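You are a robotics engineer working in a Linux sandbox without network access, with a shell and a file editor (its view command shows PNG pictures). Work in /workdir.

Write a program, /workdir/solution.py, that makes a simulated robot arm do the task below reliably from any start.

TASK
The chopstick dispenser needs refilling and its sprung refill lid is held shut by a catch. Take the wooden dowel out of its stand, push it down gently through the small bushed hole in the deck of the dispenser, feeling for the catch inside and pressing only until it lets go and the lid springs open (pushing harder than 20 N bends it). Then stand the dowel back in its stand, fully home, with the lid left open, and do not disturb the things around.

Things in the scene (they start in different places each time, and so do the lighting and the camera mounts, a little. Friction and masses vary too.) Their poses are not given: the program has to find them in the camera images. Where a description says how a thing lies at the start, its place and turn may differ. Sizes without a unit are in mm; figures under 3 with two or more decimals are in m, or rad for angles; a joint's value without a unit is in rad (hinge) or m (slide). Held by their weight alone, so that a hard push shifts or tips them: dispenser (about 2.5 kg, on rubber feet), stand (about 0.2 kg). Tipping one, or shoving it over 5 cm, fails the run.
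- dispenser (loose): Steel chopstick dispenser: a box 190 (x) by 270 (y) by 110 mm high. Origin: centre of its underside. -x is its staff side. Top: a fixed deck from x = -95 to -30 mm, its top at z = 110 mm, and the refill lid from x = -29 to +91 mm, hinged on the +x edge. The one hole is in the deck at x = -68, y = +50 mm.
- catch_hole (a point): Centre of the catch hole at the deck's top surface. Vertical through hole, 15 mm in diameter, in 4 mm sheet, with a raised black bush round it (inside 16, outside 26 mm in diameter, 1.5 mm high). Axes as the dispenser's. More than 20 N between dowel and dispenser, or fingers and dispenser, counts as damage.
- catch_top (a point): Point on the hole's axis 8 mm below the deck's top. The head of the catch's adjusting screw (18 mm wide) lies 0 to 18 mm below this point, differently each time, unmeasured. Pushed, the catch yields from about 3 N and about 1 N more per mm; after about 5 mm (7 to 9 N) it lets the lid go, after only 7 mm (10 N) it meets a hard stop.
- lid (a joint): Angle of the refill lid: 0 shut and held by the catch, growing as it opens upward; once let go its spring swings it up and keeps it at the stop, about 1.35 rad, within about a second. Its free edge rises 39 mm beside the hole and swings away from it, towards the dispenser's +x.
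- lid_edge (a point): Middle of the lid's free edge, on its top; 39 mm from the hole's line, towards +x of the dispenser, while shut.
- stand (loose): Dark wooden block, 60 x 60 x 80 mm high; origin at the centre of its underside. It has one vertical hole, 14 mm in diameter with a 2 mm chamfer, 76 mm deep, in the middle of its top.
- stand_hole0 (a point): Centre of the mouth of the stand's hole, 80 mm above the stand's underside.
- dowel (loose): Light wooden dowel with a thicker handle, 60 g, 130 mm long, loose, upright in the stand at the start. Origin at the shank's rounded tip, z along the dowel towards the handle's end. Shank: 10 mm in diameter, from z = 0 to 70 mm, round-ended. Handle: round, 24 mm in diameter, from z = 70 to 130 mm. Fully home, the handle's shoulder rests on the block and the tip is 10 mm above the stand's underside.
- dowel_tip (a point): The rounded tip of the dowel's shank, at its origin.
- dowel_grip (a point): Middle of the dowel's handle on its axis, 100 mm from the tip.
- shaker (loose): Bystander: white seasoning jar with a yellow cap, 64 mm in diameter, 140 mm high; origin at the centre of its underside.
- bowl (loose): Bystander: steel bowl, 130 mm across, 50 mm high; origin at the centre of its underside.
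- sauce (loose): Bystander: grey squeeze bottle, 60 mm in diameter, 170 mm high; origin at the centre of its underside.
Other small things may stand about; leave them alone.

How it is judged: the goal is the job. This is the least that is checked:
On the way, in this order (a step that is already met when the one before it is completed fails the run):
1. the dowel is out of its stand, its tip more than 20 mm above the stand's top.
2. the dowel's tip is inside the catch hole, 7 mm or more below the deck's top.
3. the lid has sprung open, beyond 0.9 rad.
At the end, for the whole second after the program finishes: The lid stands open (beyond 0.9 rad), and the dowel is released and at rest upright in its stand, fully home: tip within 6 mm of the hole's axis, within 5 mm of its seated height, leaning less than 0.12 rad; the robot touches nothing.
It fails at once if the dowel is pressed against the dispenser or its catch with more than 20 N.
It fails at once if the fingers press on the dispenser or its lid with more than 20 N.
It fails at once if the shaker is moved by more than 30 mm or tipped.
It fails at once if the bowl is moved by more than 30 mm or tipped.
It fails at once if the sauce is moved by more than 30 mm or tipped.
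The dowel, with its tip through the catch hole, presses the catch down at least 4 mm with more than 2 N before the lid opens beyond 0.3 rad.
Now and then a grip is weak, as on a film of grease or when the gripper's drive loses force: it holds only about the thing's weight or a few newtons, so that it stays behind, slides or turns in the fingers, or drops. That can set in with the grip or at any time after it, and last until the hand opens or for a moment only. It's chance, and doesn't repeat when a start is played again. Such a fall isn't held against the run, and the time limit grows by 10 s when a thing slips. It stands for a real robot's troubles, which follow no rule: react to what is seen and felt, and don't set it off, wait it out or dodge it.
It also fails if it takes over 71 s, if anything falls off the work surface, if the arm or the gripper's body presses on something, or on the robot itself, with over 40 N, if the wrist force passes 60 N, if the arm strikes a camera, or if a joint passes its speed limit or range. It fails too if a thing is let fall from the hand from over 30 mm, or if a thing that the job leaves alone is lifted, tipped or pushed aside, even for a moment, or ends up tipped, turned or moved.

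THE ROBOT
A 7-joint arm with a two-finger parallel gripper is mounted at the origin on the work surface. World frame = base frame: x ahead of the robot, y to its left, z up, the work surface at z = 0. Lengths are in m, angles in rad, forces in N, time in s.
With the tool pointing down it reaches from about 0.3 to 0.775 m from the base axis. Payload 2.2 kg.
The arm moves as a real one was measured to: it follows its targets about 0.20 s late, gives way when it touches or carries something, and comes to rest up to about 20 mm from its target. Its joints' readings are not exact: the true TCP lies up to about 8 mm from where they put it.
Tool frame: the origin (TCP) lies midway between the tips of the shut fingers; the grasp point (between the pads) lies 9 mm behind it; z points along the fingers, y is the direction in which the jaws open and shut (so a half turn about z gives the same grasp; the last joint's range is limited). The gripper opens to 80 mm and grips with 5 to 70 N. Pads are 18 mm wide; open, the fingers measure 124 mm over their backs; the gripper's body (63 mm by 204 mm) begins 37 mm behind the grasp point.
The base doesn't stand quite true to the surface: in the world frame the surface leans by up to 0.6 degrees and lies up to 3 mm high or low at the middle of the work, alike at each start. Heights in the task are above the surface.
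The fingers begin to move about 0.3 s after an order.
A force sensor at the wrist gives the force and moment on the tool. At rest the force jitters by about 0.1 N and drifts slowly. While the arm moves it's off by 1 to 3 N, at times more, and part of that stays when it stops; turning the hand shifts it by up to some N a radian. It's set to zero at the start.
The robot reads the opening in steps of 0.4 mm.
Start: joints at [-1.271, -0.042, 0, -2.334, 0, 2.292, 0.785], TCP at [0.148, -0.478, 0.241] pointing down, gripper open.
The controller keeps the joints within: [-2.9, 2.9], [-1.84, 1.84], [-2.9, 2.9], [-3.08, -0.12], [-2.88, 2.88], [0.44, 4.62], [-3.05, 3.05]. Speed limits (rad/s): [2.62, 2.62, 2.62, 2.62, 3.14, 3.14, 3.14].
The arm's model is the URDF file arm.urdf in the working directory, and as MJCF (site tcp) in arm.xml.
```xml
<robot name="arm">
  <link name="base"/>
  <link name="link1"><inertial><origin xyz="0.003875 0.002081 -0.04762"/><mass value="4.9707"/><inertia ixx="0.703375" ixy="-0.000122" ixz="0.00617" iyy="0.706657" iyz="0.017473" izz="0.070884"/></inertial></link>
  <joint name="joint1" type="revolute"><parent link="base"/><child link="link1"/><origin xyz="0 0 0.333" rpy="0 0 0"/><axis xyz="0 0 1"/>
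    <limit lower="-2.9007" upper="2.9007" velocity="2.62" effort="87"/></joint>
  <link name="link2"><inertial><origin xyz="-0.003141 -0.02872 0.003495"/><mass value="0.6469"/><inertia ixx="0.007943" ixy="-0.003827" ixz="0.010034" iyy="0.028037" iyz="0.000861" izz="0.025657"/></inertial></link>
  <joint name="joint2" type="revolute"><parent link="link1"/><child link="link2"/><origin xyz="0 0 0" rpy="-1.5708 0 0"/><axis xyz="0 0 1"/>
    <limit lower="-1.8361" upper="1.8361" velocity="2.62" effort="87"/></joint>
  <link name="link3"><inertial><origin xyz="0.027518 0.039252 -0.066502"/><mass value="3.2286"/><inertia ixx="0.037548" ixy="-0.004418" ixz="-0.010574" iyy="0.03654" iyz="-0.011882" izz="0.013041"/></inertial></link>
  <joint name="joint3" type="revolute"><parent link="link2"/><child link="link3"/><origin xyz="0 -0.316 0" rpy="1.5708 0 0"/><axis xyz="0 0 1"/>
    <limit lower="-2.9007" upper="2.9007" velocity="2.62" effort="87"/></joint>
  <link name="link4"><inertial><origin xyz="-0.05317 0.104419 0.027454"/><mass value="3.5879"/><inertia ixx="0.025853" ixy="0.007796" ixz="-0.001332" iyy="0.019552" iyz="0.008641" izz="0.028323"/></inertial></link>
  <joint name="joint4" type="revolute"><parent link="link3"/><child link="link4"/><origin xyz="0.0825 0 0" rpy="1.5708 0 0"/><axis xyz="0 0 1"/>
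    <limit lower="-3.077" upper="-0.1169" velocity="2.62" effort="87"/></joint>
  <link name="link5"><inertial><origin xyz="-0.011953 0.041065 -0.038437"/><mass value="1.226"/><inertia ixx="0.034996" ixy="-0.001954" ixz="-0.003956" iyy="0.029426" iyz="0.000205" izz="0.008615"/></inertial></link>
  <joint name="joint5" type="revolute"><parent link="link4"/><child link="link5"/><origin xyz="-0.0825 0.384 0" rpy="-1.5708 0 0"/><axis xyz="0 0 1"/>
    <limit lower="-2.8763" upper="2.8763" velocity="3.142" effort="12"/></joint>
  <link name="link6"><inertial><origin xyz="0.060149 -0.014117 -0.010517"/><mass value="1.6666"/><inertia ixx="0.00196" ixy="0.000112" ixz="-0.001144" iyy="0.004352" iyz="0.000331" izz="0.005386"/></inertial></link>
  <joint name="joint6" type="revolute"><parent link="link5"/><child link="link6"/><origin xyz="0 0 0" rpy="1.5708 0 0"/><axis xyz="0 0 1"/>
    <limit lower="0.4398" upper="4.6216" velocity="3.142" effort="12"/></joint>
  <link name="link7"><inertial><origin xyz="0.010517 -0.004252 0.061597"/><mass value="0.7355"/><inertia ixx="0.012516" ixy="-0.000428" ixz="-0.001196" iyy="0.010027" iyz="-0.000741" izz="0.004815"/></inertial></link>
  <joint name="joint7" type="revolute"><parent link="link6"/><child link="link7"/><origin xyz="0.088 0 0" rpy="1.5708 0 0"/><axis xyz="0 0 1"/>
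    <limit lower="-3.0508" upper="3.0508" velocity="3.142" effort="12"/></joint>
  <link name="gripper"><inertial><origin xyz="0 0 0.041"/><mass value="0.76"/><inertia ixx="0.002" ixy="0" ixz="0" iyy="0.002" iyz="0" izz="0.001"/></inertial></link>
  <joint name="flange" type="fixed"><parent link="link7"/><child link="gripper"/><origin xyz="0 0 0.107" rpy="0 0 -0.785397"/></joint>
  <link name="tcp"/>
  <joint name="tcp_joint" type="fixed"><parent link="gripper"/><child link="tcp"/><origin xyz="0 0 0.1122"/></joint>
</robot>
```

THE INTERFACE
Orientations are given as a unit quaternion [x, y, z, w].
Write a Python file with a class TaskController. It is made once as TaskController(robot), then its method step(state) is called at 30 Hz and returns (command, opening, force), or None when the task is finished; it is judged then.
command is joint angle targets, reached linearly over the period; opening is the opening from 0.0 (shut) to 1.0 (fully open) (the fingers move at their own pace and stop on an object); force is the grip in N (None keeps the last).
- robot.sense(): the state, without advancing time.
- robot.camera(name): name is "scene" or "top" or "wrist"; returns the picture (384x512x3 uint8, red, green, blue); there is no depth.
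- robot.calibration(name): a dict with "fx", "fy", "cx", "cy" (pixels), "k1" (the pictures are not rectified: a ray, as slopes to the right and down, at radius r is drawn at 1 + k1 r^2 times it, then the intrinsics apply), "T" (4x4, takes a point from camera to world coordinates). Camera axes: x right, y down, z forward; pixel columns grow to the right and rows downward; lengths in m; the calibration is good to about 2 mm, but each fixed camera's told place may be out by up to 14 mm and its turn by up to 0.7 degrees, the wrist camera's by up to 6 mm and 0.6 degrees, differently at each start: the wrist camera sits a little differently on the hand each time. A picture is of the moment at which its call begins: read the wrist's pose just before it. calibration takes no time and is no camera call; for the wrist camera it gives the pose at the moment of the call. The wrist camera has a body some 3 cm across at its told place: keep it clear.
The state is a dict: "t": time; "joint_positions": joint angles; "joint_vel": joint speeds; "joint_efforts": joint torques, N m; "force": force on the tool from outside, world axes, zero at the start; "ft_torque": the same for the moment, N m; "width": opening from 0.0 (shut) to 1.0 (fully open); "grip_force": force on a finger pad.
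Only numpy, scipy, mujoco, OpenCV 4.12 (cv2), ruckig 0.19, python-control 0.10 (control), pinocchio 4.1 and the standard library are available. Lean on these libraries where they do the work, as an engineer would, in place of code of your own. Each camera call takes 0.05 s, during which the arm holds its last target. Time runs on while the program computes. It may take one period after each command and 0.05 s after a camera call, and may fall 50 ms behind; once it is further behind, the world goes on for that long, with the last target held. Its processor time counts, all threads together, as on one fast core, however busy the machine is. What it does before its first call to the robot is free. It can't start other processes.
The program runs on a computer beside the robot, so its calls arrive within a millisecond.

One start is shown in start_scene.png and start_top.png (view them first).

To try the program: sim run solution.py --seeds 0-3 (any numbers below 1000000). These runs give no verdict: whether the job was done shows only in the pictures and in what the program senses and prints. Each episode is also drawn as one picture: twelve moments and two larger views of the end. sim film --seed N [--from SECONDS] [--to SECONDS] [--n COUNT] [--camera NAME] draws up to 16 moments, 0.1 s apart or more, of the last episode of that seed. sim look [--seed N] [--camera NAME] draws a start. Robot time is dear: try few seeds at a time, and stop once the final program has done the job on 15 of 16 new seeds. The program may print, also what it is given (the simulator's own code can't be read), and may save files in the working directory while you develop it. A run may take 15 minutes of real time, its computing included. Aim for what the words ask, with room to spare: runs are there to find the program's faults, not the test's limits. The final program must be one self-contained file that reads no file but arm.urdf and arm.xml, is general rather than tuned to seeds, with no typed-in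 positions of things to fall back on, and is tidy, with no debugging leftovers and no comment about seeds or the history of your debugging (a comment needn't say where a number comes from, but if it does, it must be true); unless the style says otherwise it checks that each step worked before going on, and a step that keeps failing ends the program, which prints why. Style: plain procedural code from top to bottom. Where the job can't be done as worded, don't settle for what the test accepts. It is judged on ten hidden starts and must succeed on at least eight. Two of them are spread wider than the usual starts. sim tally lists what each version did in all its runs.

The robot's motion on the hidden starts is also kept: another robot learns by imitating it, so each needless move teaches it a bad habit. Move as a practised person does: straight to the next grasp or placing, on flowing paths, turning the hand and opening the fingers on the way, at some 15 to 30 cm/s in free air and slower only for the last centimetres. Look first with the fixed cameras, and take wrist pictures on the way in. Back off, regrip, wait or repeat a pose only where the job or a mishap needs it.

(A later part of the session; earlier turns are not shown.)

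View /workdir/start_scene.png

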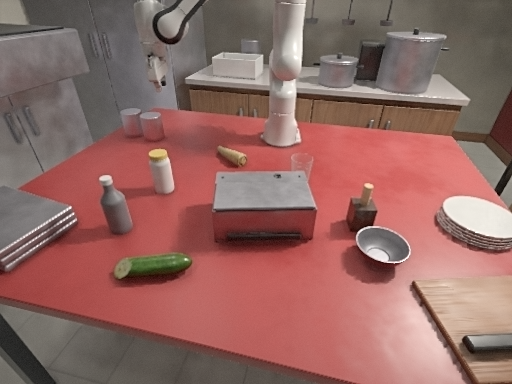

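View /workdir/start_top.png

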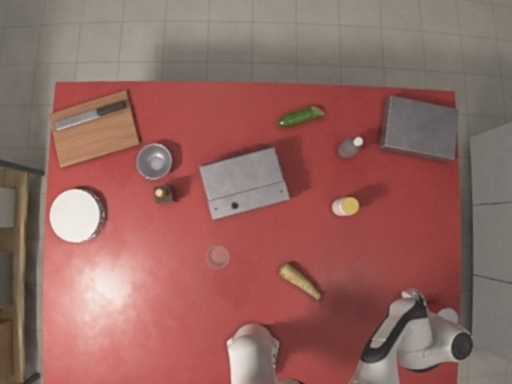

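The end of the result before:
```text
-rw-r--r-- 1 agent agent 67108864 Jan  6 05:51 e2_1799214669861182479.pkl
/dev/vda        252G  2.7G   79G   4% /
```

```bash
cd /workdir; rm data/e2_*; python3 - <<'E'
s=open('dev/exp2.py').read()
s=s.replace("if c is None: pickle.dump((s.log,s.pics,s.mount),open('data/e2_%d.pkl'%time.time_ns(),'wb'))","""if c is None:
            pickle.dump((s.log,s.mount),open('data/e2.pkl','wb'))
            for k in range(0,len(s.pics),80): pickle.dump(s.pics[k:k+80],open('data/e2_%03d.pkl'%k,'wb'))""").replace("reach=.036","reach=.054")
open('dev/exp2.py','w').write(s)
E
sim run dev/exp2.py --seeds 4
cat > dev/a4.py <<'E'
import sys,glob,pickle; sys.path.insert(0,'dev')
from vis import *; from motion import *
import matplotlib; matplotlib.use('Agg'); import matplotlib.pyplot as plt
log,mount=pickle.load(open('data/e2.pkl','rb'));pics=sum([pickle.load(open(f,'rb')) for f in sorted(glob.glob('data/e2_*'))],[])
t=np.array([l[0]['t'] for l in log]);g=lambda k:np.array([l[0][k] for l in log])
PJ=[kinematics(q) for q in g('joint_positions')];P=np.array([p[0][:3,3] for p in PJ])
e=np.array([p[1]@l[2] for p,l in zip(PJ,log)])
f,a=plt.subplots(6,1,figsize=(18,14),sharex=True)
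a[0].plot(t,P[:,2]);a[1].plot(t,1e3*(e[:,:3]+np.cross(e[:,3:],[0,0,-.096])));a[1].set_ylim(-6,6);a[2].plot(t,g('force'));a[3].plot(t,g('width')*80);a[3].plot(t,g('grip_force'));a[4].plot(t,np.linalg.norm(np.gradient(P,t,axis=0),axis=1));a[5].plot(t,g('ft_torque'))
[x.grid() for x in a];plt.tight_layout();plt.savefig('pics/m0.png',dpi=90)
tp=np.array([p[0]['t'] for p in pics]);ims=[]
for T in (3,4,5.3,6,7,9,11,12,13,13.3,13.6,18):
    p=pics[np.abs(tp-T).argmin()];im=p[2].copy();cv2.putText(im,'%.2f'%p[0]['t'],(5,20),0,.7,(0,255,0),2);ims.append(im)
cv2.imwrite('pics/m1.png',np.vstack([np.hstack(ims[j*3:j*3+3]) for j in range(4)])[...,::-1])
E
python3 dev/a4.py
```

View /workdir/pics/m0.png

View /workdir/pics/m1.png

```text
seed 4: ran (24.95 s, 0.47 s of it while the program computed)
  peaks (forces smoothed over 0.04 s; joint_speed as a share of its limit): {'wrist_N': 11.65, 'joint_speed': 0.23}
  printed:
    mount [-1.39 -1.26 -4.93 -3.68 -0.94  2.69] 0.875
    [ 528. -189.   10.] [513.  174.  111.5]
    2.04 [ 541.88 -203.43   10.66] 0.875
    2.16 [ 542.09 -203.6    10.24] 0.825
    2.27 [ 542.23 -204.43   12.2 ] 0.85
    2.39 [ 541.89 -203.71   10.25] 0.725
    2.51 [ 541.28 -203.77   10.  ] 0.725
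    2.62 [ 540.23 -203.53    9.15] 0.675
    2.74 [ 540.12 -203.38    9.55] 0.675
    2.86 [ 539.87 -202.95    9.47] 0.75
    2.98 [ 540.75 -202.78   10.97] 0.7
    3.09 [ 540.84 -202.69   11.51] 0.625
    3.21 [ 539.9  -202.41   10.25] 0.65
    3.33 [ 540.48 -202.61   11.11] 0.675
    3.44 [ 540.04 -202.4    10.39] 0.675
    3.56 [ 540.59 -202.29   11.43] 0.675
    3.67 [ 540.35 -201.88   11.28] 0.625
    3.79 [ 540.08 -201.71   11.46] 0.6
    3.91 [ 540.52 -201.49   12.29] 0.575
    4.03 [ 540.18 -201.33   12.35] 0.625
    4.14 [ 540.83 -201.44   13.5 ] 0.45
    4.26 [ 538.47 -201.67    9.96] 0.375
    4.38 [ 538.81 -201.53   10.48] 0.4
    4.49 [ 539.28 -201.41   11.31] 0.425
    4.61 [ 538.25 -201.52    9.59] 0.425
    8.07 [524.77 166.04 113.43] 1.0
    8.19 [524.92 166.66 113.61] 1.0
    8.31 [525.37 167.03 114.32] 1.0
    8.43 [525.55 167.38 114.73] 1.0
    8.54 [525.74 167.61 115.22] 1.0
    8.66 [525.42 167.8  114.08] 0.925
    8.78 [525.64 167.93 114.81] 0.9
    8.89 [525.48 167.98 114.73] 0.875
    9.01 [525.34 168.04 114.29] 0.825
    9.12 [525.57 168.14 114.94] 0.85
    9.24 [525.27 168.15 114.65] 0.85
    9.36 [525.34 168.18 114.71] 0.85
    9.47 [525.3  168.12 114.69] 0.85
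seed 4 drawn, picture: /workdir/pics/film_43_4.png
1 run
```

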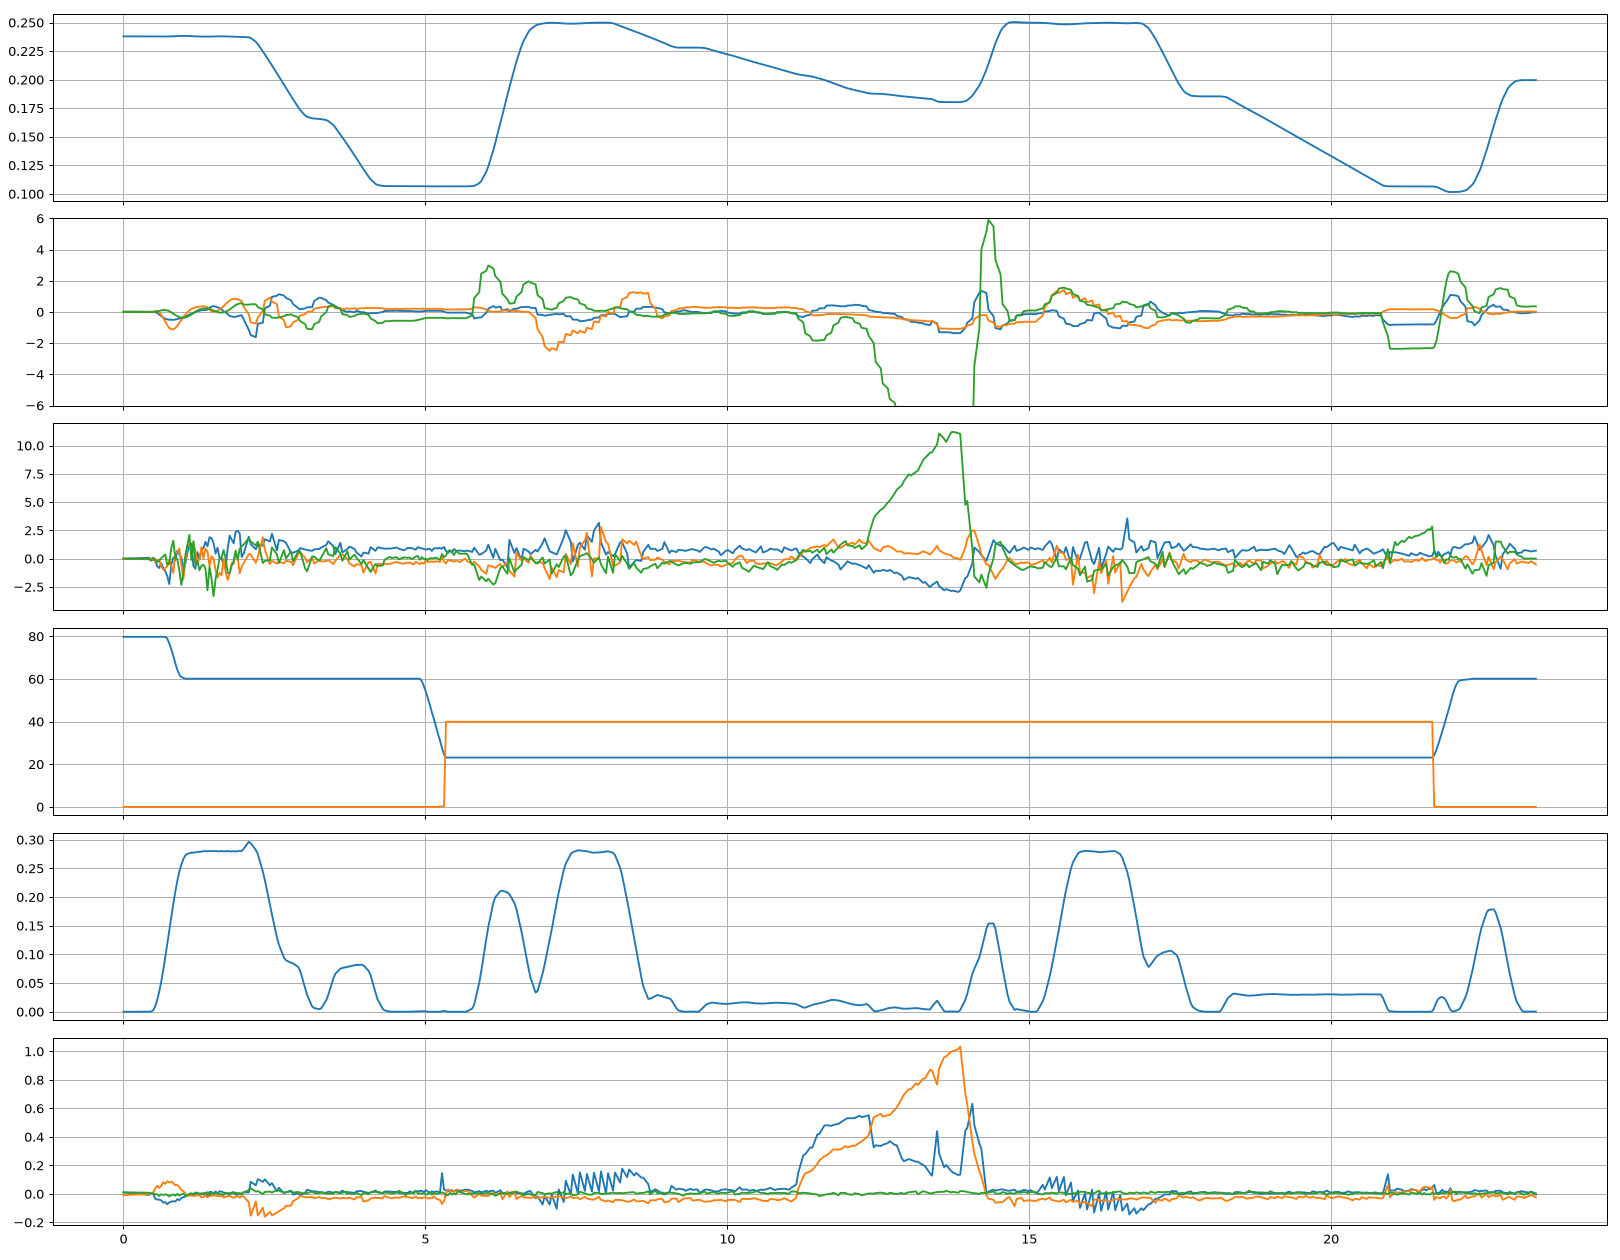

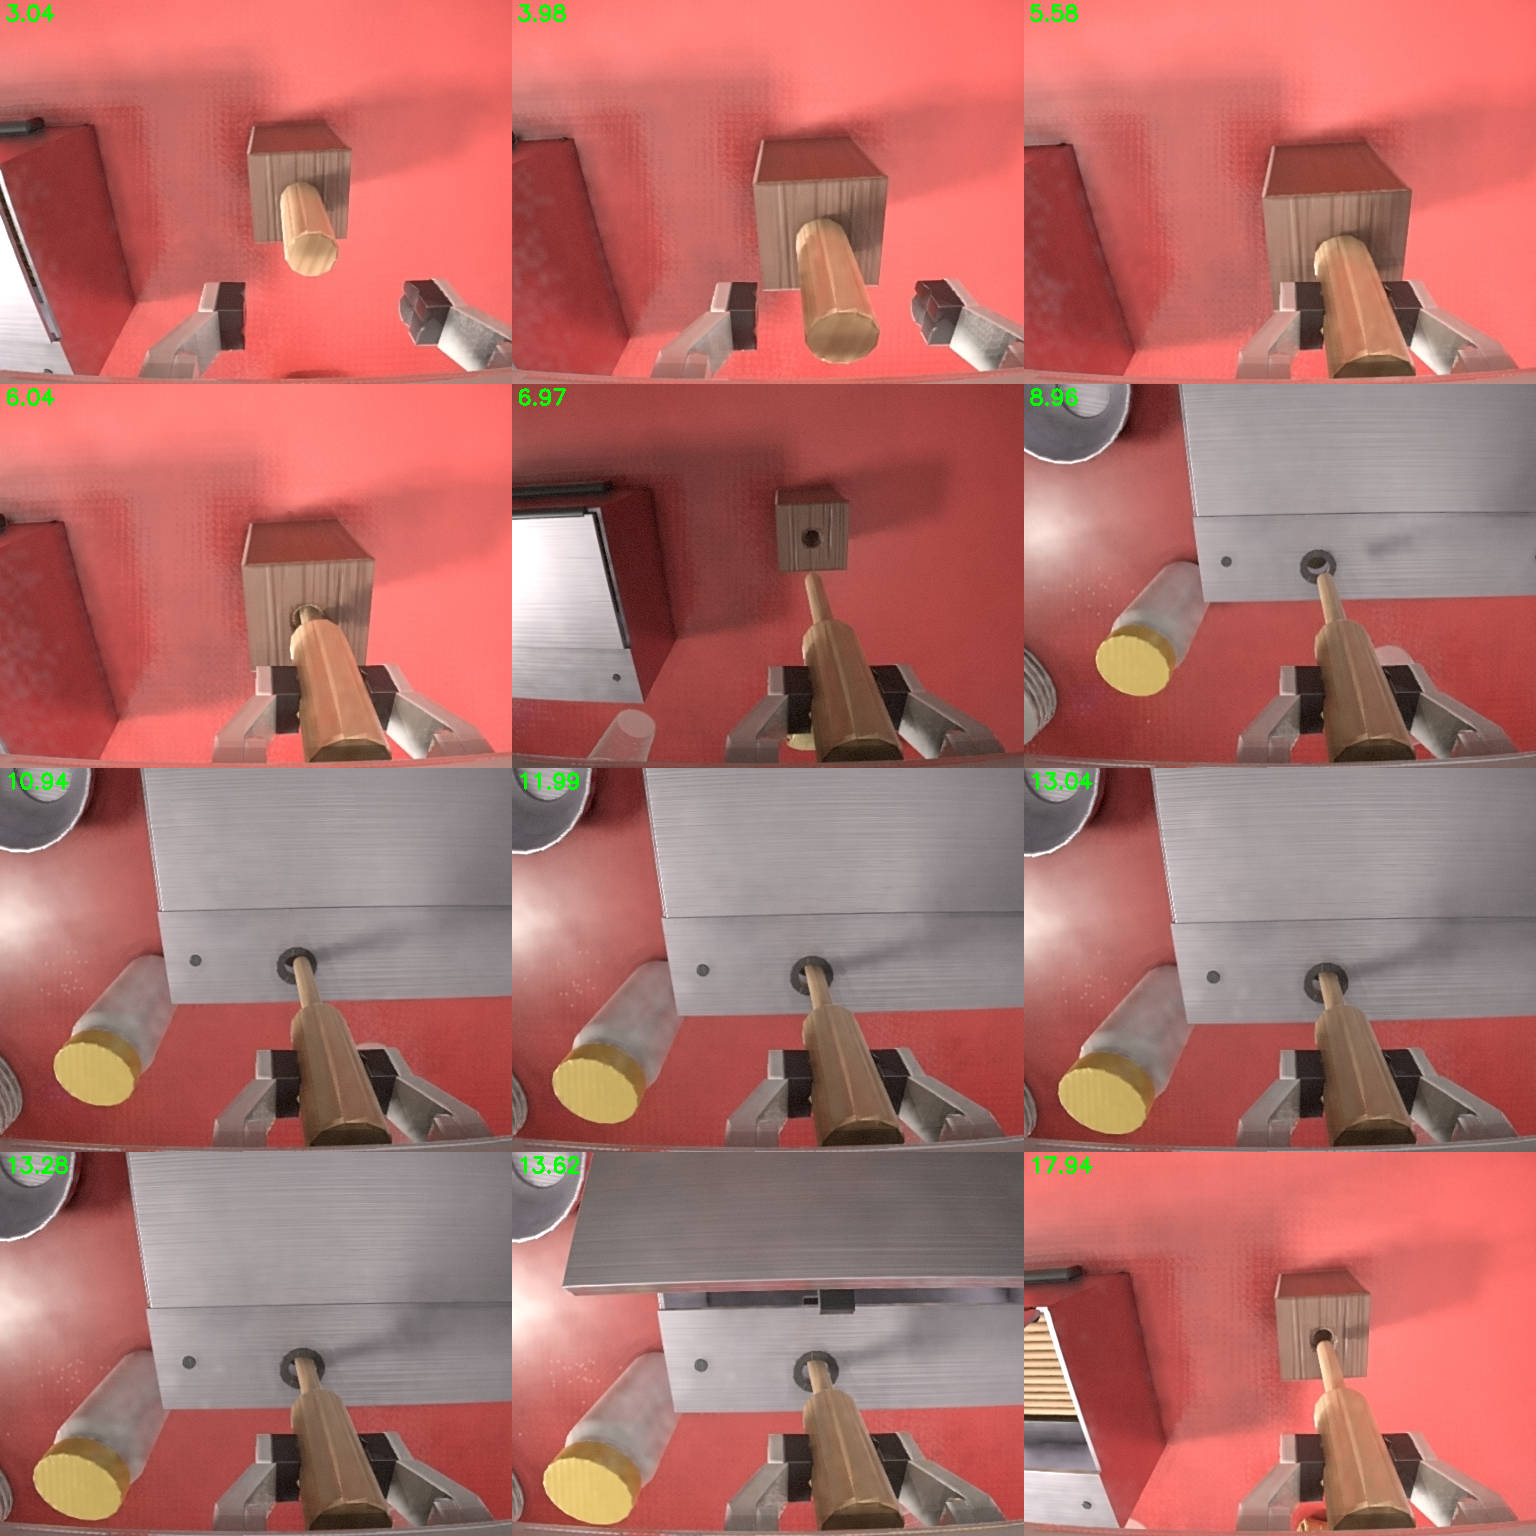

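```bash
cd /workdir; cat > dev/a5.py <<'E'
import sys,glob,pickle; sys.path.insert(0,'dev')
from vis import *; from motion import *
np.set_printoptions(precision=1,suppress=True,linewidth=200)
log,mount=pickle.load(open('data/e2.pkl','rb'));pics=sum([pickle.load(open(f,'rb')) for f in sorted(glob.glob('data/e2_*'))],[])
def held(x):
    axis=unit(np.c_[np.sin(x[:,3]),x[:,4],-np.cos(x[:,3])]);return np.c_[x[:,0],x[:,1],0*x[:,0]-.009]-x[:,2:3]*axis,axis
V=[]
def draw(im,c):
    c=np.clip(c,[80,100],[432,284]).astype(int);o=c-[80,100]
    z=cv2.resize(im[o[1]:o[1]+200,o[0]:o[0]+160],None,fx=3,fy=3,interpolation=cv2.INTER_CUBIC)
    for p in DBG['model']: cv2.circle(z,tuple(((p-o+.5)*3).astype(int)),1,(0,255,0),-1)
    for p in DBG['px'][DBG['found']]: cv2.circle(z,tuple(((p-o+.5)*3).astype(int)),1,(0,0,255),-1)
    V.append(z)
for i,(st,cal,im) in enumerate(pics):
    if st['t']<5.3 or st['t']>21.5 or i%4: continue
    c=dict(cal,T=mount);pr=np.array([0,0,.105,0,0])
    ol=lambda x:dowel_outline(*held(x),mount[:3,3],'held')
    x,q=fit_outline(wood_layer(im),c,ol,pr,pr,[.002,.001,.004,.012,.012],8,(8,3,3))
    print('%.2f'%st['t'],x*1e3,held(x[None])[0][0]*1e3,'%.2f'%q)
    if i in (24,32,40,48,60,68,128,136): draw(im,DBG['model'].mean(0))
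cv2.imwrite('pics/m1.png',np.vstack([np.hstack(V[:4]),np.hstack(V[-4:])])[...,::-1])
E
python3 dev/a5.py
```

View /workdir/pics/m1.png

```text
5.69 [  1.1   0.6 100.8   1.1  -3.7] [ 0.9  0.9 91.8] 0.47
6.16 [  1.5   0.2  99.9  -5.1 -11.3] [ 2.   1.3 90.9] 0.60
6.62 [  1.2   0.5 101.2 -16.4  -5.9] [ 2.9  1.1 92.1] 0.77
7.09 [  1.5   0.3 100.  -16.6  -5.3] [ 3.1  0.9 91. ] 0.84
7.56 [  1.6   0.3 100.4 -18.   -7.3] [ 3.4  1.  91.4] 0.88
8.03 [  0.6   0.9 102.6  -8.   -2.9] [ 1.5  1.2 93.6] 0.72
8.49 [  1.3   0.4 100.5 -11.2  -8.3] [ 2.4  1.2 91.5] 0.81
8.96 [  1.6   0.3 100.  -18.1  -9.1] [ 3.4  1.2 90.9] 0.91
9.43 [  1.4   0.3 100.3 -15.3  -8.5] [ 3.   1.2 91.3] 0.86
9.89 [  1.6   0.3  99.7 -19.1  -7.5] [ 3.5  1.  90.7] 0.91
10.36 [  1.6   0.3  99.8 -20.   -7.2] [ 3.6  1.  90.7] 0.88
10.82 [  1.6   0.2  99.6 -21.3  -8.7] [ 3.7  1.1 90.6] 0.95
11.29 [  1.6   0.3  99.6 -12.   -7.4] [ 2.7  1.  90.6] 0.93
11.76 [ 1.4  0.3 99.2  3.7 -6.7] [ 1.   1.  90.2] 0.86
12.22 [ 1.4  0.1 98.5 -2.8 -8.2] [ 1.7  0.9 89.5] 0.74
12.69 [ 1.3  0.3 98.7 -3.8 -6.6] [ 1.7  0.9 89.7] 0.67
13.16 [ 1.3  0.3 98.8 -2.6 -4.7] [ 1.6  0.8 89.8] 0.63
13.62 [ 0.9  0.4 99.2 -2.5 -5.1] [ 1.2  0.9 90.2] 0.60
14.09 [ 1.3  0.3 99.5 -3.4 -5.2] [ 1.6  0.9 90.5] 0.65
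14.56 [  1.4   0.3 100.2 -19.5  -7. ] [ 3.3  1.  91.2] 0.84
15.03 [  1.5   0.3 100.1 -15.7  -7. ] [ 3.1  1.  91.1] 0.79
15.49 [  1.3   0.6 101.1  -8.   -5.1] [ 2.1  1.2 92.1] 0.77
15.96 [  0.9   0.5 100.9 -11.4  -3.4] [ 2.   0.9 91.9] 0.79
16.43 [  2.    0.1  98.4 -21.1  -7.6] [ 4.   0.8 89.4] 0.93
16.89 [  1.6   0.2  99.4 -16.5  -7.3] [ 3.3  0.9 90.4] 0.93
17.36 [  1.6   0.1  99.4 -21.4  -8. ] [ 3.7  0.9 90.4] 0.91
17.82 [  1.3   0.2 100.  -21.2  -7.1] [ 3.5  0.9 91. ] 0.91
18.29 [  1.4   0.2  99.9 -21.3  -6.9] [ 3.5  0.9 90.9] 0.93
18.76 [  1.6   0.2  99.3 -19.4  -7.6] [ 3.5  0.9 90.2] 0.93
19.23 [  1.4   0.1  99.8  -7.3 -12.2] [ 2.1  1.3 90.8] 0.74
19.69 [ 1.5  0.3 99.6 -4.2 -8.3] [ 2.   1.1 90.6] 0.58
20.16 [  1.1   0.5 100.7  -1.4  -4.2] [ 1.3  0.9 91.7] 0.40
20.62 [  1.    0.5 100.8  -1.3  -3.4] [ 1.1  0.9 91.8] 0.35
21.09 [  1.2   0.6 100.5   8.5  -3.6] [ 0.4  0.9 91.4] 0.47
```

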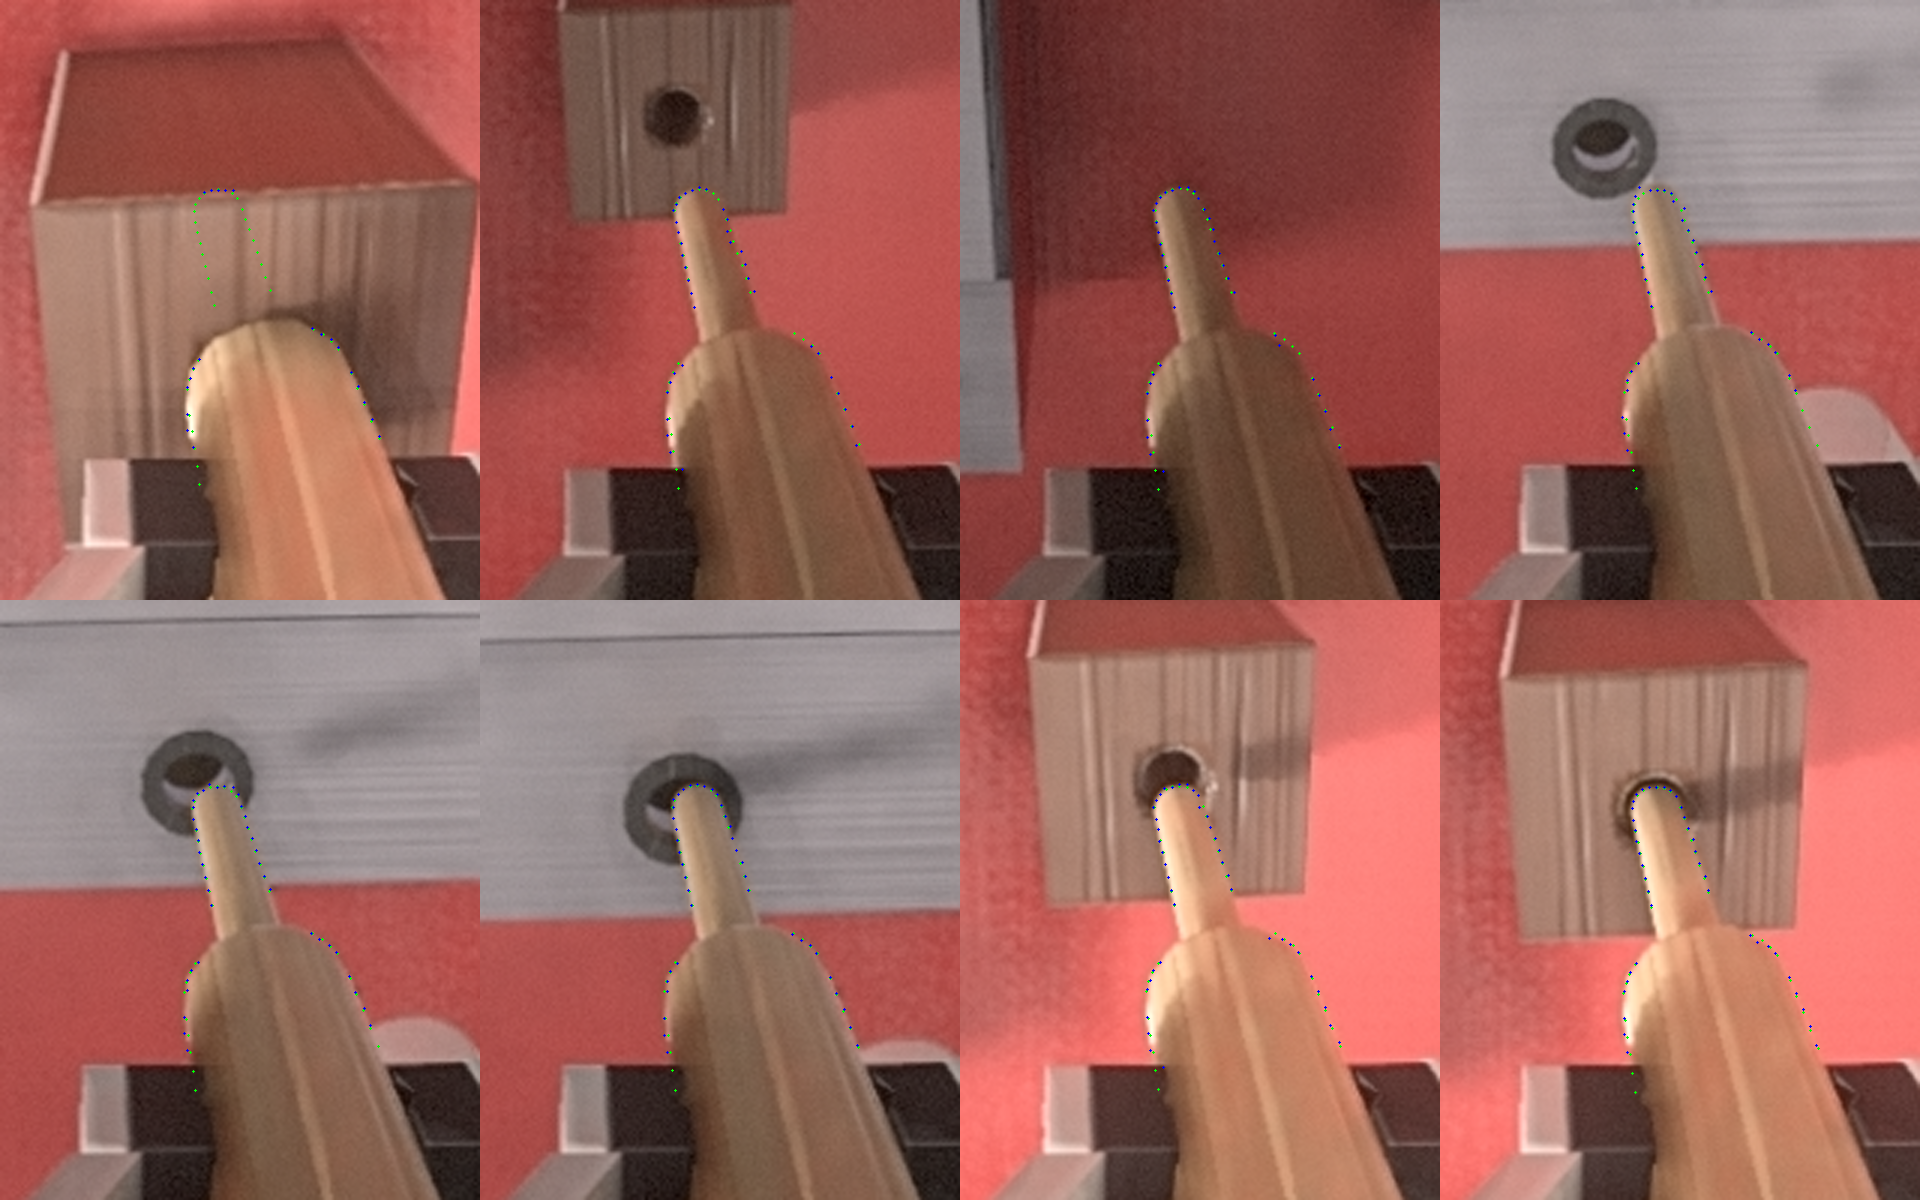

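```bash
cd /workdir; cat > dev/a6.py <<'E'
import sys,glob,pickle; sys.path.insert(0,'dev')
from vis import *; from motion import *
np.set_printoptions(precision=3,suppress=True,linewidth=200)
log,mount=pickle.load(open('data/e2.pkl','rb'));pics=sum([pickle.load(open(f,'rb')) for f in sorted(glob.glob('data/e2_*'))],[])
t=np.array([l[0]['t'] for l in log]);F=np.array([l[0]['force'] for l in log]);T=np.array([l[0]['ft_torque'] for l in log])
z=(t>10.2)&(t<11);m=(t>11.3)&(t<13.3);f=F[m]-F[z].mean(0);tq=T[m]-T[z].mean(0)
print(np.linalg.lstsq(f,tq,rcond=None)[0], F[z].std(0),T[z].std(0))
h=np.array([.5253,.168,.1132]);R=turn2(np.radians(-18))
P=at_height(h[:2]+grid(np.linspace(.045,.095,11),np.linspace(-.06,.06,13))@R.T,h[2]);Dk=at_height(h[:2]+grid(np.linspace(.018,.032,3),np.linspace(-.06,.06,13))@R.T,h[2])
prev=None;V=[]
for st,cal,im in pics:
    if 11<st['t']<15:
        r,y,l=colours(cv2.GaussianBlur(im,(0,0),2));a=np.log(sample(l,project(cal,P))/np.median(sample(l,project(cal,Dk))))
        if prev is not None: print('%.2f %.3f %.2f %.1f'%(st['t'],np.abs(a-prev).mean(),(sample(y,project(cal,P))>.05).mean(),st['force'][2]))
        prev=a
        if st['t']>13.35:
            im=im.copy();[cv2.circle(im,tuple(p.astype(int)),1,(0,255,0),-1) for p in project(cal,P)];cv2.putText(im,'%.2f'%st['t'],(5,20),0,.7,(0,255,0),2);V.append(im)
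cv2.imwrite('pics/m1.png',np.vstack([np.hstack(V[j*3:j*3+3]) for j in range(3)])[...,::-1])
E
python3 dev/a6.py
```

View /workdir/pics/m1.png

```text
[[-0.081 -0.094  0.   ]
 [ 0.256  0.09  -0.006]
 [-0.025  0.056  0.001]] [0.188 0.26  0.249] [0.007 0.008 0.005]
11.18 0.005 0.00 0.2
11.29 0.004 0.00 0.6
11.41 0.004 0.00 0.5
11.53 0.004 0.00 0.5
11.64 0.004 0.00 0.4
11.76 0.006 0.00 0.5
11.88 0.006 0.00 1.2
11.99 0.006 0.00 1.2
12.11 0.004 0.00 0.9
12.22 0.005 0.00 0.8
12.34 0.006 0.00 2.1
12.46 0.005 0.00 3.8
12.57 0.004 0.00 4.4
12.69 0.005 0.00 5.1
12.81 0.005 0.00 6.1
12.93 0.006 0.00 6.9
13.04 0.006 0.00 7.4
13.16 0.006 0.00 7.8
13.28 0.007 0.00 8.9
13.39 0.005 0.00 9.4
13.51 0.035 0.00 11.1
13.62 0.443 0.00 10.3
13.74 0.367 0.45 11.2
13.86 0.129 0.62 11.0
13.97 0.059 0.64 5.1
14.09 0.037 0.64 -1.6
14.21 0.039 0.64 -1.4
14.32 0.051 0.64 -1.4
14.44 0.047 0.64 1.2
14.56 0.040 0.64 1.0
14.68 0.033 0.63 -0.2
14.79 0.023 0.64 -0.7
14.91 0.020 0.64 -1.0
```

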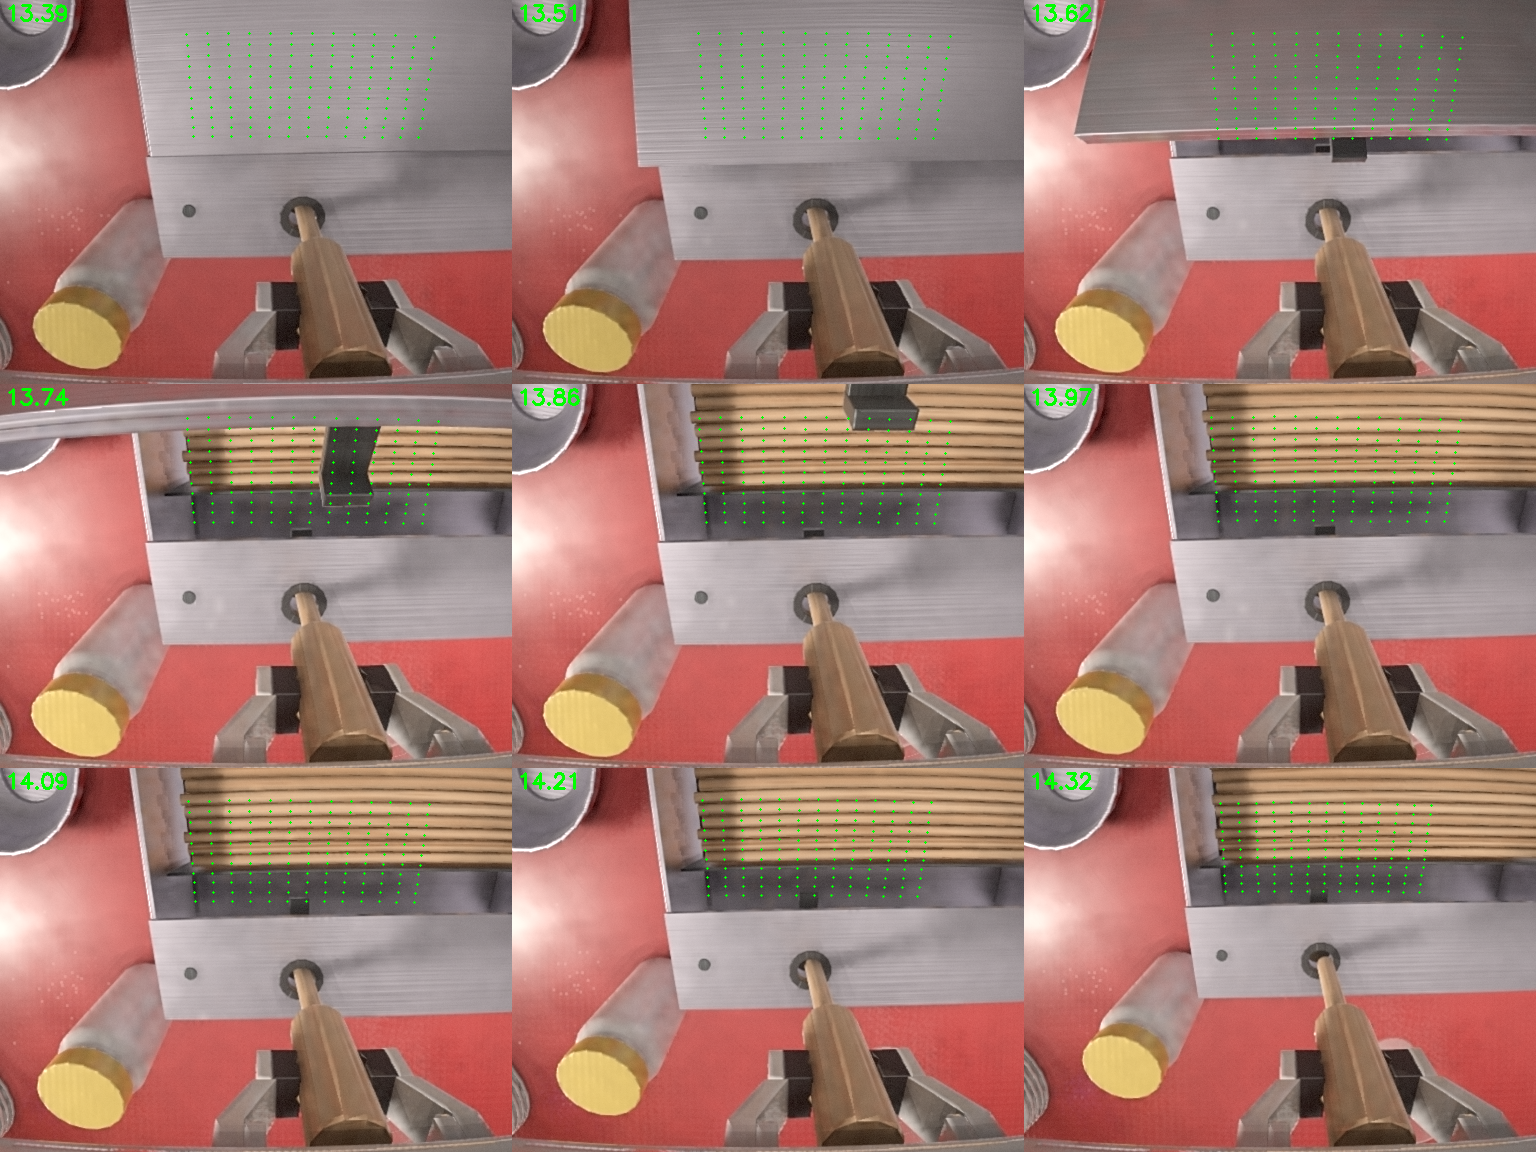

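```bash
cd /workdir; cat > solution.py <<'E'
"""Open the chopstick dispenser's lid with the dowel, then stand the dowel back.

The top camera gives the rough layout, the wrist camera refines each place on the way in
and watches the dowel in the fingers, and the force sensor ends each push.
Every function that takes robot time is a generator that yields one command per period.
Lengths are in m, angles in rad, forces in N. Places are in the frame of the joint readings.
"""
from collections import deque
from types import SimpleNamespace

import cv2
import mujoco
import numpy as np
import ruckig
from scipy.spatial.transform import Rotation

# The things.
UP = np.array([0.0, 0.0, 1.0])
DOWEL_LENGTH = 0.130
SHANK_LENGTH = 0.070
SHANK_RADIUS = 0.0049
HANDLE_RADIUS = 0.0118
STAND_HEIGHT = 0.080
DECK_HEIGHT = 0.110
BUSH_HEIGHT = 0.0015
BUSH_RADIUS = 0.013
BOX_HALF = np.array([0.095, 0.135])
HOLE_ON_BOX = np.array([-0.068, 0.050])
HINGE_X, LID_LENGTH, LID_STOP = 0.091, 0.120, 1.35
CATCH_NEAREST, CATCH_DEEPEST = 0.008, 0.033

# The way of working.
GRIP_HEIGHT = 0.105
GRIP_FORCE = 50.0
APPROACH_OPENING = 0.68
PRESS_LIMIT = 13.5
SEAT_FORCE = 2.5
ROOM = 0.025
MAX_MISHAPS = 6

# The hand, in the tool frame.
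GRASP_POINT = np.array([0.0, 0.0, -0.009])
FLANGE = np.array([0.0, 0.0, -0.1122])
MOMENT_CENTRE = np.array([0.0, 0.0, -0.2192])
FULL_WIDTH = 0.080
PAD_EDGES = 1e-3 * np.array([  # one pad when fully open: from, to, outward
    [[8.7, 41.5, -3.3], [8.7, 47.0, -3.3], [0, 0, 1]],
    [[-8.7, 41.5, -17.2], [-8.7, 47.0, -17.2], [-1, 0, 0]],
    [[-8.7, 40.0, -9.5], [-8.7, 40.0, -15.5], [0, -1, 0]],
    [[6.0, 48.2, -17.2], [-7.0, 48.2, -17.2], [0, 1, 0]]])

# The arm's own controller: springs and dampers on the joints and on the flange.
PERIOD = 1 / 30
PICTURE_TIME = 0.05
DELAY = 0.095
JOINT_STIFFNESS = np.array([40, 30, 50, 25, 35, 25, 10.0])
JOINT_DAMPING = np.array([5.8, 7.7, 6.5, 6.4, 3.8, 2.6, 1.8])
JOINT_FRICTION = np.array([0.79, 1.09, 0.80, 0.85, 0.55, 0.61, 0.36])
FLANGE_STIFFNESS = np.array([400, 400, 400, 15, 15, 15.0])
FLANGE_DAMPING = np.array([37, 37, 37, 2, 2, 2.0])
UNMODELLED_WEIGHT = 3.5
FEEL_STIFFNESS = 800.0
JOINT_LOW = np.array([-2.9, -1.84, -2.9, -3.08, -2.88, 0.44, -3.05]) + 0.05
JOINT_HIGH = np.array([2.9, 1.84, 2.9, -0.12, 2.88, 4.62, 3.05]) - 0.05
INNER_REACH = 0.35
MODEL = mujoco.MjModel.from_xml_path("arm.xml")
DATA = mujoco.MjData(MODEL)


class Mishap(Exception):
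    """A step went wrong, and the job can be taken up again."""


class Failure(Exception):
    """The job cannot go on."""


# ---------------------------------------------------------------- geometry

def unit(v):
    return v / (np.linalg.norm(v, axis=-1, keepdims=True) + 1e-12)


def dot(a, b):
    return (a * b).sum(-1, keepdims=True)


def ramp(value, zero, one):
    return np.clip((value - zero) / (one - zero), 0, 1)


def span(half, step):
    return step * np.arange(-round(half / step), round(half / step) + 1)


def grid(*axes):
    return np.stack(np.meshgrid(*axes, indexing="ij"), -1).reshape(-1, len(axes))


def at_height(xy, z):
    return np.concatenate([xy, np.broadcast_to(z, np.shape(xy)[:-1])[..., None]], -1)


def turned(xy, yaw):
    return xy @ np.array([[np.cos(yaw), np.sin(yaw)], [-np.sin(yaw), np.cos(yaw)]])


def moved(pose, points):
    return points @ pose[:3, :3].T + pose[:3, 3]


def level_distance(a, b):
    return np.linalg.norm(a[:2] - b[:2])


def hand_axes(angles):
    """Tool axes for (yaw, pitch, roll); with no pitch or roll the fingers point down."""
    return Rotation.from_euler("ZYX", np.add(angles, [0, 0, np.pi])).as_matrix()


def hand_angles(axes):
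    return Rotation.from_matrix(axes * [1, -1, -1]).as_euler("ZYX")


# ---------------------------------------------------------------- moving the arm

def kinematics(q):
    DATA.qpos[:] = q
    mujoco.mj_kinematics(MODEL, DATA)
    mujoco.mj_comPos(MODEL, DATA)
    pose = np.eye(4)
    pose[:3, :3] = DATA.site("tcp").xmat.reshape(3, 3)
    pose[:3, 3] = DATA.site("tcp").xpos
    jacobian = np.zeros((6, 7))
    mujoco.mj_jacSite(MODEL, DATA, jacobian[:3], jacobian[3:], MODEL.site("tcp").id)
    return pose, jacobian


def solve_joints(position, angles, q):
    """Joints near q for a tool pose, keeping the elbow upright."""
    axes = hand_axes(angles)
    upright = np.diag([0, 0, 1e-5, 0, 2e-6, 0, 0])
    for _ in range(15):
        pose, jacobian = kinematics(q)
        error = np.r_[position - pose[:3, 3], Rotation.from_matrix(axes @ pose[:3, :3].T).as_rotvec()]
        change = np.linalg.solve(jacobian.T @ jacobian + upright + 1e-6 * np.eye(7), jacobian.T @ error - upright @ q)
        q = np.clip(q + np.clip(change, -0.3, 0.3), JOINT_LOW, JOINT_HIGH)
        if np.abs(change).max() < 1e-6:
            break
    return q


def round_the_base(xy):
    """Bow a straight path outwards where it would pass too near the robot's base."""
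    radius = np.linalg.norm(xy)
    return xy * (1 + max(INNER_REACH - radius, 0) ** 2 / 0.24 / radius)


def plan_leg(when, start, goal, speed, accel, jerk, end_speed=0.0, duration=None):
    order = ruckig.InputParameter(len(goal))
    order.current_position, order.current_velocity, order.current_acceleration = start
    order.target_position, order.target_velocity = goal, [end_speed] * len(goal)
    order.max_velocity, order.max_acceleration, order.max_jerk = speed, accel, jerk
    order.minimum_duration = duration
    path = ruckig.Trajectory(len(goal))
    try:
        order.synchronization = ruckig.Synchronization.Phase
        ruckig.Ruckig(len(goal)).calculate(order, path)
    except ruckig.RuckigError:
        order.synchronization, order.minimum_duration = ruckig.Synchronization.No, None
        ruckig.Ruckig(len(goal)).calculate(order, path)
    return SimpleNamespace(path=path, start=when, end=when + path.duration, goal=np.array(goal))


def along(leg, t):
    """Position, speed and acceleration of a leg at time t."""
    return np.array(leg.path.at_time(max(t - leg.start, 0.0)))


def at_rest(values):
    ones = np.ones(len(values))
    return plan_leg(0.0, (values, 0 * ones, 0 * ones), values, ones, ones, ones)


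def make_arm(robot):
    """The arm follows two legs at once: one across (x, y, yaw, pitch, roll), one in height."""
    state = robot.sense()
    q = np.array(state["joint_positions"])
    pose = kinematics(q)[0]
    return SimpleNamespace(
        robot=robot, state=state, pose=pose, q=q, mount=None, held=None, opening=1.0,
        across=at_rest(np.r_[pose[:2, 3], hand_angles(pose[:3, :3])]), height=at_rest(pose[2:3, 3]),
        clock=state["t"], history=deque([(state["t"], q)], maxlen=12), wrenches=deque(maxlen=7),
        trim=np.zeros(7), feeling=False, blocked=0.0, pictured=0.0)


def go_across(arm, xy, angles, speed=0.28):
    arm.clock = max(arm.clock, arm.state["t"] + DELAY - PERIOD)
    start = along(arm.across, arm.clock)
    share = np.maximum(np.abs(unit(xy - start[0, :2])), 0.5)
    arm.across = plan_leg(arm.clock, start, np.r_[xy, angles], [*(speed * share), 1.1, 0.6, 0.6],
                          [0.6, 0.6, 2.5, 1.5, 1.5], [2.5, 2.5, 10, 6, 6])


def go_height(arm, z, speed=0.2, end_speed=0.0, duration=None):
    arm.clock = max(arm.clock, arm.state["t"] + DELAY - PERIOD)
    arm.height = plan_leg(arm.clock, along(arm.height, arm.clock), [z], [speed], [0.6], [3.5], end_speed, duration)


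def brake(arm):
    """Bring both legs to rest as soon as they can."""
    place, speed, _ = along(arm.across, arm.clock)
    stop = place + 0.3 * speed
    go_across(arm, stop[:2], stop[2:])
    place, speed, _ = along(arm.height, arm.clock)[:, 0]
    go_height(arm, place + 0.25 * speed)


def stop_feeling(arm):
    """End a push and hold the height at which the hand now is."""
    arm.feeling, arm.blocked = False, 0.0
    arm.height = at_rest(arm.pose[2:3, 3])
    arm.q = planned_joints(arm, arm.clock)
    arm.history = deque([(arm.clock, arm.q)], maxlen=12)


def planned_height(arm):
    return along(arm.height, arm.clock)[0, 0]


def planned_joints(arm, t):
    across = along(arm.across, t)[0]
    return solve_joints(np.r_[round_the_base(across[:2]), along(arm.height, t)[0]], across[2:], arm.q)


def servo(arm, lead):
    """The command that makes the soft, late, sticking arm follow its legs.

    While feeling, the hand is held on its vertical line but yields along it like a spring.
    """
    now, q, dt = arm.state["t"], arm.state["joint_positions"], 0.02
    arm.clock = max(arm.clock, now + DELAY + lead)
    arm.q, soon, later = [planned_joints(arm, arm.clock + k * dt) for k in range(3)]
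    speed, accel = (soon - arm.q) / dt, (later - 2 * soon + arm.q) / dt**2
    arm.history.append((arm.clock, arm.q))
    times, joints = zip(*arm.history)
    error = np.array([np.interp(now, times, joint) for joint in np.transpose(joints)]) - q

    pose, jacobian = kinematics(q)
    arm.blocked = max(-jacobian[2] @ error, 0.0) if arm.feeling else 0.0
    give = np.linalg.pinv(jacobian)[:, 2] * arm.blocked
    error += give
    flange = jacobian.copy()
    flange[:3] += np.cross(jacobian[3:].T, pose[:3, :3] @ FLANGE).T
    stiffness = np.diag(JOINT_STIFFNESS) + flange.T * FLANGE_STIFFNESS @ flange
    damping = np.diag(JOINT_DAMPING) + flange.T * FLANGE_DAMPING @ flange
    inertia = np.zeros(7)
    mujoco.mj_makeM(MODEL, DATA)
    mujoco.mj_mulM(MODEL, DATA, inertia, accel)

    arm.trim += 3.0 * PERIOD * stiffness @ np.clip(error, -0.004, 0.004)
    arm.trim = np.clip(arm.trim, -JOINT_FRICTION, JOINT_FRICTION)
    friction = 0.9 * JOINT_FRICTION * np.tanh(speed / 0.006 + np.clip(error / 0.001, -2, 2))
    torque = (inertia + damping @ speed + friction + arm.trim + UNMODELLED_WEIGHT * flange[2]
              - FEEL_STIFFNESS * arm.blocked * jacobian[2])
    target = arm.q + give + 0.5 * np.clip(error, -0.01, 0.01) + np.linalg.solve(stiffness, torque)
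    return np.clip(target, JOINT_LOW, JOINT_HIGH), arm.opening, GRIP_FORCE


def read_state(arm):
    arm.state = arm.robot.sense()
    arm.pose = kinematics(arm.state["joint_positions"])[0]


def advance(arm, picture_gap=np.inf):
    """Let one period pass; returns a wrist view if one was due, else None."""
    due = arm.state["t"] + PERIOD - arm.pictured >= picture_gap
    yield servo(arm, PICTURE_TIME / 2 if due else 0.0)
    read_state(arm)
    arm.wrenches.append(np.r_[arm.state["force"], arm.state["ft_torque"]])
    return take_view(arm, "wrist") if due else None


def wait(arm, seconds):
    until = arm.state["t"] + seconds
    while arm.state["t"] < until:
        yield from advance(arm)


def finish_move(arm):
    yield from wait(arm, max(arm.across.end, arm.height.end) - arm.state["t"])


# ---------------------------------------------------------------- pictures

def take_view(arm, name):
    """A picture's colour layers, with the camera's calibration and the tool pose of that moment."""
    view = SimpleNamespace(cal=dict(arm.robot.calibration(name)), pose=arm.pose)
    if name == "wrist":
        arm.pictured = arm.state["t"]
        if arm.mount is not None:
            view.cal["T"] = arm.pose @ arm.mount
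    r, g, b = cv2.split(cv2.GaussianBlur(arm.robot.camera(name).astype(np.float32) + 1, (0, 0), 0.6))
    view.red, view.yellow, view.light = (r - g) / (r + g), (g - b) / (g + b), (r + g + b) / 3
    view.woodiness = 2.0 * (g - b) + 0.25 * g
    read_state(arm)
    return view


def light_wood(view):
    return (ramp(view.yellow, 0.04, 0.08) * ramp(view.red, 0.02, 0.06) * ramp(view.red, 0.24, 0.18)
            * ramp(view.light, 70, 110))


def project(cal, points):
    seen = (points - cal["T"][:3, 3]) @ cal["T"][:3, :3]
    ray = seen[..., :2] / np.maximum(seen[..., 2:], 1e-3)
    stretch = 1 + cal["k1"] * np.minimum(dot(ray, ray), 2.0)
    return ray * stretch * [cal["fx"], cal["fy"]] + [cal["cx"], cal["cy"]]


def in_picture(view, pixels, margin):
    return np.all((pixels > margin) & (pixels < np.array(view.light.shape[::-1]) - 1 - margin), axis=-1)


def sample(layer, pixels):
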